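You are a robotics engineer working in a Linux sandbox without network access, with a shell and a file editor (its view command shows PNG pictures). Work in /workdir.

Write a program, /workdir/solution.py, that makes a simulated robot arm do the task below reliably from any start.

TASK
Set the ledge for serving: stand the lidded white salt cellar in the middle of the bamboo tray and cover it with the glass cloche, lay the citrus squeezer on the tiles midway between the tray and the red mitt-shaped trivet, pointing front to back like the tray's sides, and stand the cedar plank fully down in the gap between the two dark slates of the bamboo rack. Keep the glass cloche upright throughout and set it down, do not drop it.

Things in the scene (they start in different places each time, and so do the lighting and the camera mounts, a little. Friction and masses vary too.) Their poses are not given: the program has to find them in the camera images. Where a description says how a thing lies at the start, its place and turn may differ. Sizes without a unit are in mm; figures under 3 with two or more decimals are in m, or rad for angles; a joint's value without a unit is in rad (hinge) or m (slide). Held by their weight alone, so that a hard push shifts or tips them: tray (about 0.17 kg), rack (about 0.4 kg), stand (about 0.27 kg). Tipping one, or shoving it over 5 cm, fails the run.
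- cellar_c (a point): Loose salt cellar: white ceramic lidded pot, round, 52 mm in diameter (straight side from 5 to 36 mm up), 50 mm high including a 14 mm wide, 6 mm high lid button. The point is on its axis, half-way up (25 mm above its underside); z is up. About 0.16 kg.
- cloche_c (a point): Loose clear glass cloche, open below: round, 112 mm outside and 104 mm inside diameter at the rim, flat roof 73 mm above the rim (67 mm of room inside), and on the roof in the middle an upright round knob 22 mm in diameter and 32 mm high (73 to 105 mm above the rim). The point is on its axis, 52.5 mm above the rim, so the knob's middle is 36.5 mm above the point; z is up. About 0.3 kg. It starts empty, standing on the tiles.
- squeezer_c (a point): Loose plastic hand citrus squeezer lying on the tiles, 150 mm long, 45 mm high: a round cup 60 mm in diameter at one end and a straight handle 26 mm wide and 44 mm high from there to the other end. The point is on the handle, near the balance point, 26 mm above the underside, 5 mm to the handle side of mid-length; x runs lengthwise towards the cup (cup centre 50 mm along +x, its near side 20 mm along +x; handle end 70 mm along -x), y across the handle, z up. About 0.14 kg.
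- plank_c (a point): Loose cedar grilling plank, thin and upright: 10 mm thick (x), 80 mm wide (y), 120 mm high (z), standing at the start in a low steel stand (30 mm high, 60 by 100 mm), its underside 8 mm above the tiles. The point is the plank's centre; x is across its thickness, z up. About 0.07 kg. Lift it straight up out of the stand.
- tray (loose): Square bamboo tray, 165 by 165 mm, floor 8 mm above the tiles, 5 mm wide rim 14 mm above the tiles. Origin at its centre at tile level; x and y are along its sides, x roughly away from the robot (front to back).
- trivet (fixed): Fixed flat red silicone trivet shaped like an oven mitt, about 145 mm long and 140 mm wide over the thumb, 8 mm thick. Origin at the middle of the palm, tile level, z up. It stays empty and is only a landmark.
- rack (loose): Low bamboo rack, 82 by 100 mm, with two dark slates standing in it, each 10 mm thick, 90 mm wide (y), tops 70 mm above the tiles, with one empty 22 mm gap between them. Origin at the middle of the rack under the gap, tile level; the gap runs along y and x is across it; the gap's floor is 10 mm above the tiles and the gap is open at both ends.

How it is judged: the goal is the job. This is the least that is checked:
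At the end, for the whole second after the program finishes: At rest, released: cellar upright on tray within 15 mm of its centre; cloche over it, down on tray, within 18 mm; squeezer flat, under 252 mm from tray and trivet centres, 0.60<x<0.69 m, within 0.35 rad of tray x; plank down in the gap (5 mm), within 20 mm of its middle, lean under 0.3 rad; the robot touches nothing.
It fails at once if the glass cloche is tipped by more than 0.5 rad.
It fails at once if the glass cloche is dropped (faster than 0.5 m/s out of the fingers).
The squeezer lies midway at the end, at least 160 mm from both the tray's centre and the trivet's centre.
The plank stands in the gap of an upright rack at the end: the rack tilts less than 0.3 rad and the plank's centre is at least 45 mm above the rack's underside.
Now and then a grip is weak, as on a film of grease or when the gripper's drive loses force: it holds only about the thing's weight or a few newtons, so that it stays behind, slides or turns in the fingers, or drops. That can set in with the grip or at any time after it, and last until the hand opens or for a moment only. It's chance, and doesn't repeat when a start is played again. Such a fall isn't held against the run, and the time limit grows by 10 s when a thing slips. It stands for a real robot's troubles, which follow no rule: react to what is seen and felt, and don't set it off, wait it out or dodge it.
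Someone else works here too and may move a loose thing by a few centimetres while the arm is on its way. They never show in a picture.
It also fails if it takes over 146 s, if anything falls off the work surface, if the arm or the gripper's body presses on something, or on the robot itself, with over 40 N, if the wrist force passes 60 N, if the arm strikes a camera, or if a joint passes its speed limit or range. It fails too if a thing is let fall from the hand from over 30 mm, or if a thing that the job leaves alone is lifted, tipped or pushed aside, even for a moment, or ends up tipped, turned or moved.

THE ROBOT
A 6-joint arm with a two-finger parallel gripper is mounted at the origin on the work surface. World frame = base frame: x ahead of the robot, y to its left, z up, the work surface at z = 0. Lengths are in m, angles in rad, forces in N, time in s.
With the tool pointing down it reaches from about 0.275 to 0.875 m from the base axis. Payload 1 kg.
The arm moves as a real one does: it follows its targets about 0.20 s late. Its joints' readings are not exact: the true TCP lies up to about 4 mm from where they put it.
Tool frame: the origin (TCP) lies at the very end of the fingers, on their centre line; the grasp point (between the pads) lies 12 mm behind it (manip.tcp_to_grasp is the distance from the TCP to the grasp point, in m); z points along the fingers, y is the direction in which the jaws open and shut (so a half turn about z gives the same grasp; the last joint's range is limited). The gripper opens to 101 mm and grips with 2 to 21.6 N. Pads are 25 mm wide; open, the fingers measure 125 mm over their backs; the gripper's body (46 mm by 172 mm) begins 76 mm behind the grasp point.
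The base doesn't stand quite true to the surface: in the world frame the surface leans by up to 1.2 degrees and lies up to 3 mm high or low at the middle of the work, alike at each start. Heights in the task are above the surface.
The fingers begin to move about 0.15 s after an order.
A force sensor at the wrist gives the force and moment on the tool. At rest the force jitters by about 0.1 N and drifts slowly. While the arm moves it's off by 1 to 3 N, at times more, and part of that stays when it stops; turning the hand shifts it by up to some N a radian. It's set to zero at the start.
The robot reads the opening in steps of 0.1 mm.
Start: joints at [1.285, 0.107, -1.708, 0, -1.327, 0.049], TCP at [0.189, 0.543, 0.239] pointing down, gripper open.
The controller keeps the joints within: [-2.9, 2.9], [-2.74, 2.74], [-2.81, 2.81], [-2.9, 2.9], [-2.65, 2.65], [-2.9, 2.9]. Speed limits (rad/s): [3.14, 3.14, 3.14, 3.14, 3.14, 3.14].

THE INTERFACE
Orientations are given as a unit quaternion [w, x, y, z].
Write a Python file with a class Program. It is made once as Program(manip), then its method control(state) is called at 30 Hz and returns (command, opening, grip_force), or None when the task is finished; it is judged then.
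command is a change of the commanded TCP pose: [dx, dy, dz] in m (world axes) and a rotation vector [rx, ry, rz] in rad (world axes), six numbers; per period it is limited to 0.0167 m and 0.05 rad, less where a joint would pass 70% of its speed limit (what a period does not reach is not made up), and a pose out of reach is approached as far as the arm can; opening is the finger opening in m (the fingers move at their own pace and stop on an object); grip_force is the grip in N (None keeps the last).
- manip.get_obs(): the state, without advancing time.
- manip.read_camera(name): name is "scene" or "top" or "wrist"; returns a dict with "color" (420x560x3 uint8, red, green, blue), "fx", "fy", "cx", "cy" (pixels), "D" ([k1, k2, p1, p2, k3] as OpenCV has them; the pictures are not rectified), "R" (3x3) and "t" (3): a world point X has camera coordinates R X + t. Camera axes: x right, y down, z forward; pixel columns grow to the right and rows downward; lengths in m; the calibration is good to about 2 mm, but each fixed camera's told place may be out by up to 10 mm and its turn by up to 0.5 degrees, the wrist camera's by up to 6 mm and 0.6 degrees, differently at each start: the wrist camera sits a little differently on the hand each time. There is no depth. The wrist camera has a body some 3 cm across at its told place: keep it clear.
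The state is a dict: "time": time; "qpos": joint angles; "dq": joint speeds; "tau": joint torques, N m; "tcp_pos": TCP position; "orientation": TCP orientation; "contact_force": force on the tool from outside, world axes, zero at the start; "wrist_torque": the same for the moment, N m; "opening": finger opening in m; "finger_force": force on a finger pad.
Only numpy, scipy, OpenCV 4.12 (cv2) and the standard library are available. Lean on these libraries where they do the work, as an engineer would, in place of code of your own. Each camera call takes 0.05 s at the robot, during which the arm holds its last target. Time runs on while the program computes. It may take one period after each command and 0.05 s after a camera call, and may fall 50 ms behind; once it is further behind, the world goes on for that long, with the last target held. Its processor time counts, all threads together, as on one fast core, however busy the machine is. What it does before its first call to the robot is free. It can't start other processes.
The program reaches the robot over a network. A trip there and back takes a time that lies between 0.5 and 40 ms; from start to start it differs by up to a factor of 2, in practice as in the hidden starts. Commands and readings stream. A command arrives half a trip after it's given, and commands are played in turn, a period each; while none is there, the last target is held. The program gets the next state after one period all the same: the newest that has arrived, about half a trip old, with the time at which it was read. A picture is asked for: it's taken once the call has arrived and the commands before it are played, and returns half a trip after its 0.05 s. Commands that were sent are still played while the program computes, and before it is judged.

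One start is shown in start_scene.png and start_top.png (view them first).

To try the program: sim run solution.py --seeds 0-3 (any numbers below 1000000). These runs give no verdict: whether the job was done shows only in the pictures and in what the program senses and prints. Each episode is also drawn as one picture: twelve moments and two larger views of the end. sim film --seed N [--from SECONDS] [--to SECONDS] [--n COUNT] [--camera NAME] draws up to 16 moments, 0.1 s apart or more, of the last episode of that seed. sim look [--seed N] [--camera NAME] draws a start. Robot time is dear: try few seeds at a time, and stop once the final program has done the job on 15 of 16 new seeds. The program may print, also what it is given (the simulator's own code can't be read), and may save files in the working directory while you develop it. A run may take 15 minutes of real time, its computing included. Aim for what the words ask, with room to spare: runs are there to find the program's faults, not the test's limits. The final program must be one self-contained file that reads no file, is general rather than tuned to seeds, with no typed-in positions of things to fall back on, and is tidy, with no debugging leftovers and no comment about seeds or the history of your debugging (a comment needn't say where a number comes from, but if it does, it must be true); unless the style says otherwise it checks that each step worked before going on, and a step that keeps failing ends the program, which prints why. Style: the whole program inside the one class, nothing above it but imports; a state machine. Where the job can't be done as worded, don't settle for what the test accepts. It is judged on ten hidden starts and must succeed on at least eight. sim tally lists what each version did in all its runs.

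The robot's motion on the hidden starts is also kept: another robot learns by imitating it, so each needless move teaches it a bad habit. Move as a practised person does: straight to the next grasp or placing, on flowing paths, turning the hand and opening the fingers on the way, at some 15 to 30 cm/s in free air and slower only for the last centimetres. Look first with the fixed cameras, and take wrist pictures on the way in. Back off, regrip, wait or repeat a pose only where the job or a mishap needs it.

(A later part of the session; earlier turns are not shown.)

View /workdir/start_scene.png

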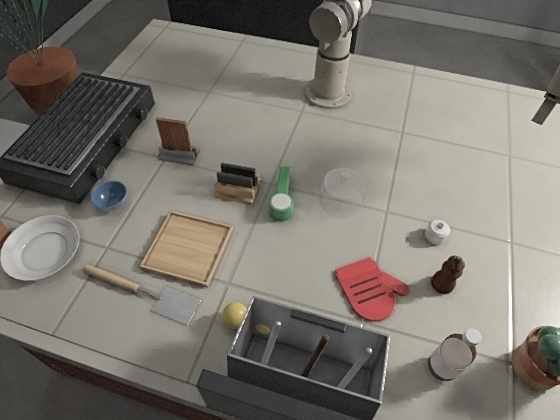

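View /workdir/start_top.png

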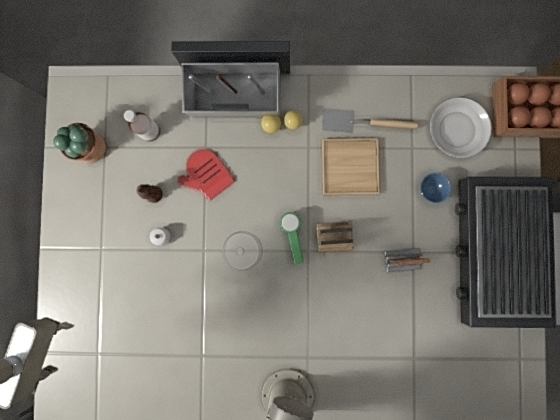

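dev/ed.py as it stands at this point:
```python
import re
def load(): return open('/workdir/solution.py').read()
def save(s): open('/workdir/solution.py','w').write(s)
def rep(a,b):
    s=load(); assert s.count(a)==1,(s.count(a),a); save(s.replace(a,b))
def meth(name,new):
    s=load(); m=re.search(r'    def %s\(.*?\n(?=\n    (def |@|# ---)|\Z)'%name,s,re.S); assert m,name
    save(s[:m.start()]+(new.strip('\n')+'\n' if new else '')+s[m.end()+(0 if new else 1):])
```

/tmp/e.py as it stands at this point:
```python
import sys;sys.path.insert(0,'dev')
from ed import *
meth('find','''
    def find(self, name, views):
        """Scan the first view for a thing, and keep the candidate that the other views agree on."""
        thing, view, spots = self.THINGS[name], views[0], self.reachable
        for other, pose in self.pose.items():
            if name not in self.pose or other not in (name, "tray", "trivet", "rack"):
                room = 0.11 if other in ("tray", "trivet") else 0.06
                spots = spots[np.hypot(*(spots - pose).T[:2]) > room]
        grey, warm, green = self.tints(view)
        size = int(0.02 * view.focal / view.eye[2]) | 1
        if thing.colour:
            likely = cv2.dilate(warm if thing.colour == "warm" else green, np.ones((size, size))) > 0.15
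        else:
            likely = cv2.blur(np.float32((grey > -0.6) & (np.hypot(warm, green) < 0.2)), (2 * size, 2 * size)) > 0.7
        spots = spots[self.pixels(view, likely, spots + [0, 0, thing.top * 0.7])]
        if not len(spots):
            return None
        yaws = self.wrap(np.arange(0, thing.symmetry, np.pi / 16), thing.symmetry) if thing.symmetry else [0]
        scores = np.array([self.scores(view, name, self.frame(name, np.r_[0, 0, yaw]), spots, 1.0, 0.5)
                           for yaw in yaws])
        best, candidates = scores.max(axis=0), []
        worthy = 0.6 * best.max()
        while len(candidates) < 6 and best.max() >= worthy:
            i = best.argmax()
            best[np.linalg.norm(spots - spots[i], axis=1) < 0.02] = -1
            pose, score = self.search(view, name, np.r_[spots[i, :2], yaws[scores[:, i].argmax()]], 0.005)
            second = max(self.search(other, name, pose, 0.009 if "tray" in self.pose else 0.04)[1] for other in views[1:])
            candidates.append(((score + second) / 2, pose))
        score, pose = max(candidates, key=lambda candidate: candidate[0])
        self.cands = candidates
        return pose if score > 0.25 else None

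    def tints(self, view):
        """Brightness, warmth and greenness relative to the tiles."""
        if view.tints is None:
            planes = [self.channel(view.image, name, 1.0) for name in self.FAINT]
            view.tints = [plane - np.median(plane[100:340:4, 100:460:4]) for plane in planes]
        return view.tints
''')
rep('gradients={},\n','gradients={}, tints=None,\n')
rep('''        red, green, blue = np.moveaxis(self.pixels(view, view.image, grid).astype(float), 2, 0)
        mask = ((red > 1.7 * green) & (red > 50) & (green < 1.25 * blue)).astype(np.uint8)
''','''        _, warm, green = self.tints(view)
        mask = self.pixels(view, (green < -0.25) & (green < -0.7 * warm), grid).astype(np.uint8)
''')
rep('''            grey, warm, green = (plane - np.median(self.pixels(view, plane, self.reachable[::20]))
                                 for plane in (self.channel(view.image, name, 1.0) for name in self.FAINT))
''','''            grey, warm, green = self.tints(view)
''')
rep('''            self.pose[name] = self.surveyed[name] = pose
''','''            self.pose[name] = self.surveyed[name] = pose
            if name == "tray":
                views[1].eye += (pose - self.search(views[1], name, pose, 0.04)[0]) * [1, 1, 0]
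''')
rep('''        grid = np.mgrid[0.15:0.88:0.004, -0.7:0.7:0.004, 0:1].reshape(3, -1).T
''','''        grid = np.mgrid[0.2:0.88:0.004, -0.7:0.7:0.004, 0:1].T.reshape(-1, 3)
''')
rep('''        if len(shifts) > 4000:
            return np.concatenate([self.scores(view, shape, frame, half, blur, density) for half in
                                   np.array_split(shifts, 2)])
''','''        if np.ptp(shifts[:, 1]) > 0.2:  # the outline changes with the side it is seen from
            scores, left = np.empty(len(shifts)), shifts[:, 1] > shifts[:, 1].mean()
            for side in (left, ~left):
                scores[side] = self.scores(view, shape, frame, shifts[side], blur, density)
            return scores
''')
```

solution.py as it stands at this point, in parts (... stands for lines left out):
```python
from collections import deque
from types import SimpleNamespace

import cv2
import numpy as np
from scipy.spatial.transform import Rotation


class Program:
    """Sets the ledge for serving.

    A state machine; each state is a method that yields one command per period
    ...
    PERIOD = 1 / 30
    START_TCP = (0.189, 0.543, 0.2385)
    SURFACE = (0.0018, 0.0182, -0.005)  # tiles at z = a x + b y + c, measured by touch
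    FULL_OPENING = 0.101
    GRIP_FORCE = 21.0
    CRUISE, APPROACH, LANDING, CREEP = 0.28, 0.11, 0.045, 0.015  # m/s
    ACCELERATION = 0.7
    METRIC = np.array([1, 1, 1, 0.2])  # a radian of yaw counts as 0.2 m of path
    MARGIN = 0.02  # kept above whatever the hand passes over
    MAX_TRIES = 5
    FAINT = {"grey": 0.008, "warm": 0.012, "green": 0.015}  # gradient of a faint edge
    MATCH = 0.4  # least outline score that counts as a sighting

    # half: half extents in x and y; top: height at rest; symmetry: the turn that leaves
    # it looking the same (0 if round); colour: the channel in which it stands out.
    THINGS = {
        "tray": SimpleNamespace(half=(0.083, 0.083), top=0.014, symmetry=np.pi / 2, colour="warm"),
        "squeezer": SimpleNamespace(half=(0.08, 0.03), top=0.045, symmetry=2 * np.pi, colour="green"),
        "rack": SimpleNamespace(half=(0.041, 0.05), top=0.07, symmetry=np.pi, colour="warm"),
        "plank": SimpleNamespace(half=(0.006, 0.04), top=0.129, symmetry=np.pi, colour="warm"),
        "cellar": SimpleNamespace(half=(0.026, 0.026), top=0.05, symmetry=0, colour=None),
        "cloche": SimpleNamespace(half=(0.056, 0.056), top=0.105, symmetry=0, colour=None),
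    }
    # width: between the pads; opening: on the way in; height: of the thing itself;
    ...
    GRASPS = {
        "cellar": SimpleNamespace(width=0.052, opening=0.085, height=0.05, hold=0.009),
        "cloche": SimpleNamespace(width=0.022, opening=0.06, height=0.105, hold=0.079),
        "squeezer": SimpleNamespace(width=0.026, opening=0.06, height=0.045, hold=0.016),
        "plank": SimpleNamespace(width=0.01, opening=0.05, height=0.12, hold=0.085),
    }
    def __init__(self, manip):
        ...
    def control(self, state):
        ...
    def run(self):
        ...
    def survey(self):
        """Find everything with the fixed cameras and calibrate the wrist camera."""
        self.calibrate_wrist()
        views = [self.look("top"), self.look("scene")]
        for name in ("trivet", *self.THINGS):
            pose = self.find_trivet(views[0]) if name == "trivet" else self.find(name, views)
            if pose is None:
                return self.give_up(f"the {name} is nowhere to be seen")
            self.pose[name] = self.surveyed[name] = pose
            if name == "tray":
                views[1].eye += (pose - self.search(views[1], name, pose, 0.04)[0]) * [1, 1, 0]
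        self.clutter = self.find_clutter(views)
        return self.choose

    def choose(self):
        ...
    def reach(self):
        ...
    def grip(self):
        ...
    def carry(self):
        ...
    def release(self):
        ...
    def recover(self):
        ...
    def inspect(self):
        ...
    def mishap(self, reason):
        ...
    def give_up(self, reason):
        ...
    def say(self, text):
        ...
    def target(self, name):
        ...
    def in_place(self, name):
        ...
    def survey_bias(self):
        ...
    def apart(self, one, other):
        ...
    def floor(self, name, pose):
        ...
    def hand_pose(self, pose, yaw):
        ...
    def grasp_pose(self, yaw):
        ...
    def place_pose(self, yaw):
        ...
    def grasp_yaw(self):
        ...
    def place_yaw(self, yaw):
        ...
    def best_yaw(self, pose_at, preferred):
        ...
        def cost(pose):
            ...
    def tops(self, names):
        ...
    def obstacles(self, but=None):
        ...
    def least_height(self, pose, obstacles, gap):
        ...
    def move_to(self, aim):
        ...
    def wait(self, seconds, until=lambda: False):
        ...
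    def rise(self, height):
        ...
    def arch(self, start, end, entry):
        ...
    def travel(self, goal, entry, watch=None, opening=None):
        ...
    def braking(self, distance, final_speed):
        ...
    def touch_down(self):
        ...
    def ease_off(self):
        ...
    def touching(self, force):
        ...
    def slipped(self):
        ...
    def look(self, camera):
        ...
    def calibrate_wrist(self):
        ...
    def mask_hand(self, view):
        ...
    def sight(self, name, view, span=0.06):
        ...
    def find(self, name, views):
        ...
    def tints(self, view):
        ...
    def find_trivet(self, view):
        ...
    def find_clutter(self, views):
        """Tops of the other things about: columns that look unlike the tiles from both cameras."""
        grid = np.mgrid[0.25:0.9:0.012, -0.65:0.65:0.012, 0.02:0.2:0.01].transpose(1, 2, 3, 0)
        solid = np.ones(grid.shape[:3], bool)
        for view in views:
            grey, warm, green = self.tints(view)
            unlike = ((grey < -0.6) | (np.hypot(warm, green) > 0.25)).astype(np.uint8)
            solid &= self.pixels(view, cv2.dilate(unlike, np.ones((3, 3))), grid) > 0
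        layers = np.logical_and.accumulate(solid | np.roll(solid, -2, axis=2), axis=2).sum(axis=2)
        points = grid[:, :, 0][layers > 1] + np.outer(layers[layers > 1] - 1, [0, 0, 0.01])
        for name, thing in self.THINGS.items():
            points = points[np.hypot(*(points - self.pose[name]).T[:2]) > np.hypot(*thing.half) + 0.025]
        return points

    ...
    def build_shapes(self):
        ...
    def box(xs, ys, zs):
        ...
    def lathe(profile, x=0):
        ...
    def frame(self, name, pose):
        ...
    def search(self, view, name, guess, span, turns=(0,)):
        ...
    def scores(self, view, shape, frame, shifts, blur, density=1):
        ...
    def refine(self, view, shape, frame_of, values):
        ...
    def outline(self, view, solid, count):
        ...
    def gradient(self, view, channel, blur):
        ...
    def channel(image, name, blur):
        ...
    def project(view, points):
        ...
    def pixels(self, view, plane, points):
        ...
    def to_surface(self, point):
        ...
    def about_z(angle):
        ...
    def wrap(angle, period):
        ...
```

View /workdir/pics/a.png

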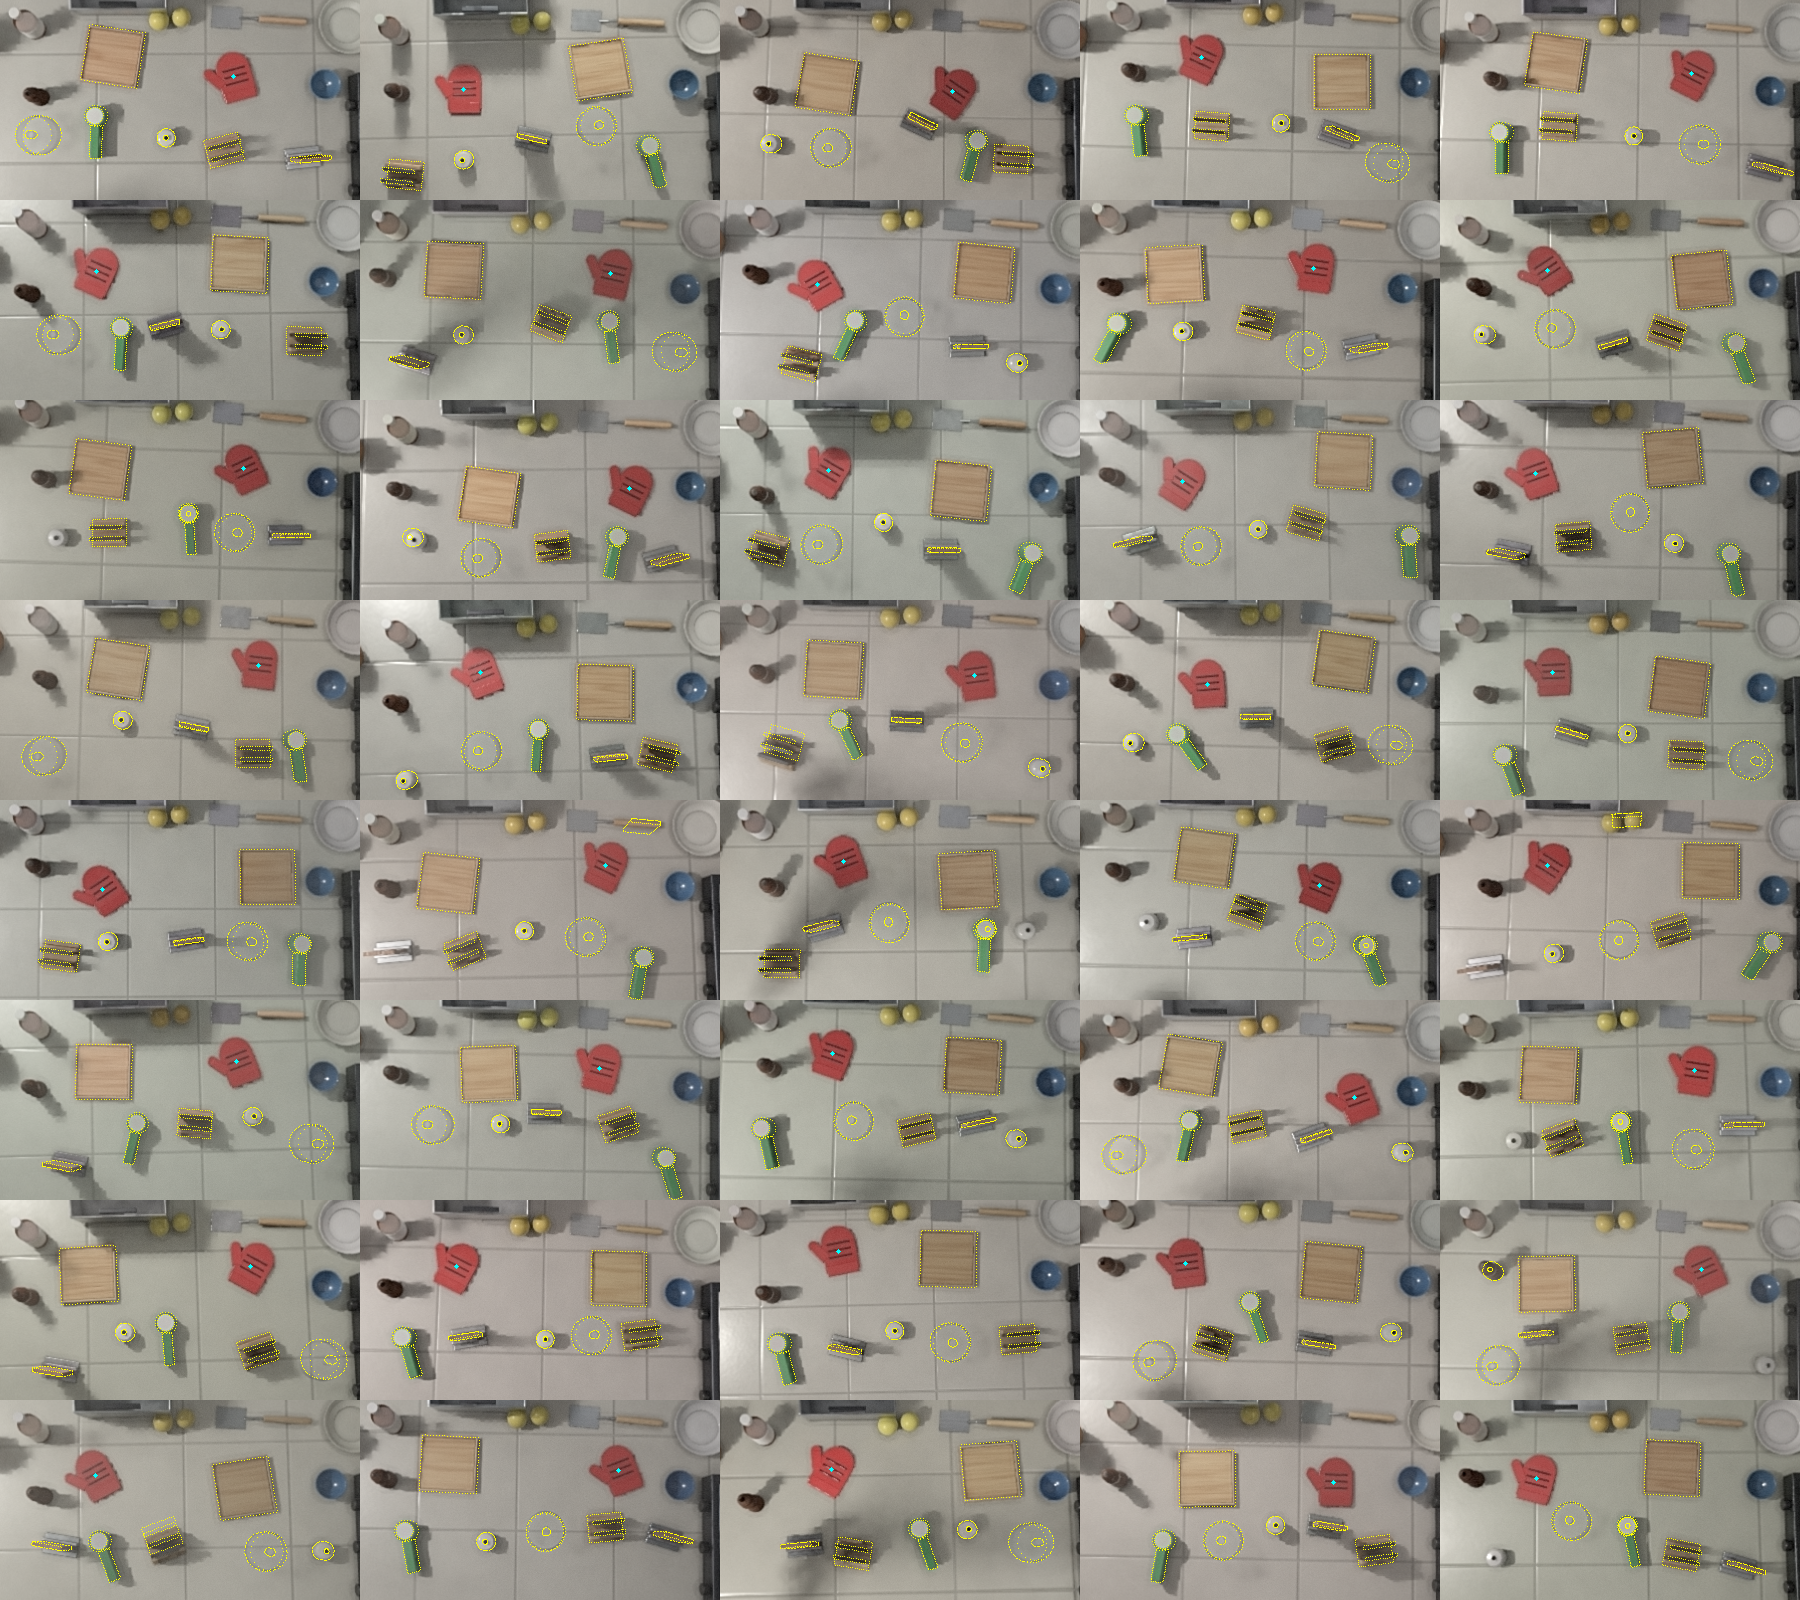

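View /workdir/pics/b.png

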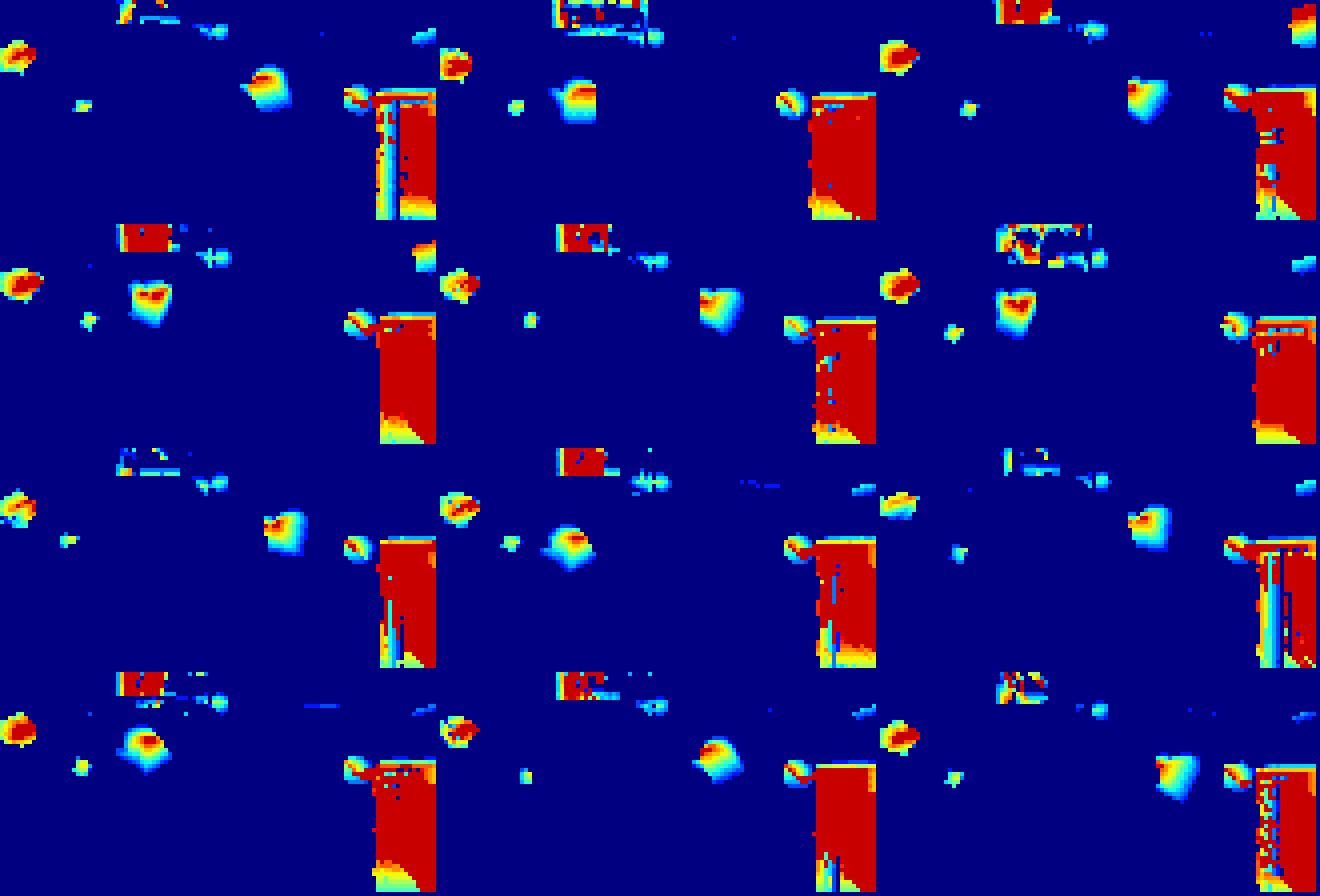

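```bash
cd /workdir; cat > /tmp/e.py <<'E'
import sys;sys.path.insert(0,'dev')
from ed import *
meth('find','''
    def find(self, name, views, spots):
        """The pose, near one of the spots, on which two views agree best; None if there is none."""
        slack = 0.012 if "tray" in self.pose else 0.04
        turns = (-0.15, 0, 0.15) if self.THINGS[name].symmetry else (0,)
        found, best = None, 0.25
        self.cands = []
        for view in views:
            for candidate in self.scan(view, name, spots):
                fits = [candidate if other is view else self.search(other, name, candidate[0], slack, turns)
                        for other in views]
                score = np.mean(sorted(fit[1] for fit in fits)[-2:])
                self.cands.append((score, fits[0][0]))
                if score > best:
                    found, best = next(pose for pose, fit in fits if fit > 0.7 * score), score
            if best > 0.65:
                break
        return found

    def scan(self, view, name, spots):
        """The few best (pose, score) for a thing in one view, among the spots of a likely colour."""
        thing = self.THINGS[name]
        grey, warm, green = self.tints(view)
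        size = int(0.02 * view.focal / view.eye[2]) | 1
        if thing.colour:
            likely = cv2.dilate(warm if thing.colour == "warm" else green, np.ones((size, size))) > 0.15
        else:
            pale = np.float32((grey > -0.4) & (np.hypot(warm, green) < 0.2))
            likely = cv2.blur(pale, (2 * size, 2 * size)) > 0.7
        spots = spots[self.pixels(view, likely, spots + [0, 0, thing.top * 0.7])]
        if not len(spots):
            return []
        yaws = self.wrap(np.arange(0, thing.symmetry, np.pi / 16), thing.symmetry) if thing.symmetry else [0]
        scores = np.array([self.scores(view, name, self.frame(name, np.r_[0, 0, yaw]), spots, 1.0, 0.5)
                           for yaw in yaws])
        best, candidates = scores.max(axis=0), []
        worthy = max(0.7 * best.max(), 0.1)
        while len(candidates) < 4 and best.max() >= worthy:
            i = best.argmax()
            best[np.linalg.norm(spots - spots[i], axis=1) < 0.015] = -1
            candidates.append(self.search(view, name, np.r_[spots[i, :2], yaws[scores[:, i].argmax()]], 0.005))
        return candidates

    def away_from(self, names, points, gap):
        """Those of the points that are more than a gap from the named things."""
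        distances = cKDTree(self.tops(names)[:, :2]).query(points[:, :2], distance_upper_bound=gap)[0]
        return points[distances > gap]
''')
meth('tints','''
    def tints(self, view):
        """Brightness, warmth and greenness relative to the tiles."""
        if view.tints is None:
            grey, warm, green = (self.channel(view.image, name, 1.0) for name in self.FAINT)
            tiles = cv2.resize(percentile_filter(grey[::10, ::10], 60, 11), grey.shape[::-1])
            view.tints = [grey - np.maximum(tiles, np.median(tiles) - 0.2)]
            view.tints += [plane - np.median(plane[::10, ::10]) for plane in (warm, green)]
        return view.tints
''')
rep('from scipy.spatial.tr','from scipy.ndimage import percentile_filter\nfrom scipy.spatial import cKDTree\nfrom scipy.spatial.tr')
rep('''    THINGS = {
''','''    THINGS = {
        "trivet": SimpleNamespace(half=(0.075, 0.075), top=0.008, symmetry=0, colour="warm"),
''')
rep('''        for name in ("trivet", *self.THINGS):
            pose = self.find_trivet(views[0]) if name == "trivet" else self.find(name, views)
''','''        for name in self.THINGS:
            if name == "trivet":
                pose = self.find_trivet(views[0])
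            else:
                pose = self.find(name, views, self.away_from(self.pose, self.reachable, 0.02))
''')
rep('''        for name, thing in self.THINGS.items():
            points = points[np.hypot(*(points - self.pose[name]).T[:2]) > np.hypot(*thing.half) + 0.025]
        return points
''','''        return self.away_from(self.THINGS, points, 0.04)
''')
rep('(grey < -0.6) | (np','(grey < -0.5) | (np')
E
python3 /tmp/e.py; sed -i 's/def ff(n,v)/def ff(n,*v)/; s/r=f(n,v)/r=f(n,*v)/; s/>.012\]/>.02]/' dev/t2.py; echo "  print(np.sort(A[:,-1,0]),np.sort(A[:,-2,0]))" >> dev/t2.py; OPENBLAS_NUM_THREADS=1 python3 dev/t2.py | sed 's/\[.*\] tra/ tra/'
```

View /workdir/pics/a.png

```text
0 0.99  tra 0.83/0.00 squ 0.71/0.00 rac 0.72/0.00 pla 0.86/0.41 cel 0.66/0.00 clo 0.68/0.00 585
Traceback (most recent call last):
  File "/workdir/dev/t2.py", line 18, in <module>
    if n in p.pose:draw(p,v,n,p.frame(n,p.pose[n]),im)
                   ~~~~^^^^^^^^^^^^^^^^^^^^^^^^^^^^^^^
  File "/workdir/dev/t2.py", line 5, in draw
    for P,ch,sg,n in p.shapes[name]:
                     ~~~~~~~~^^^^^^
KeyError: 'trivet'
```

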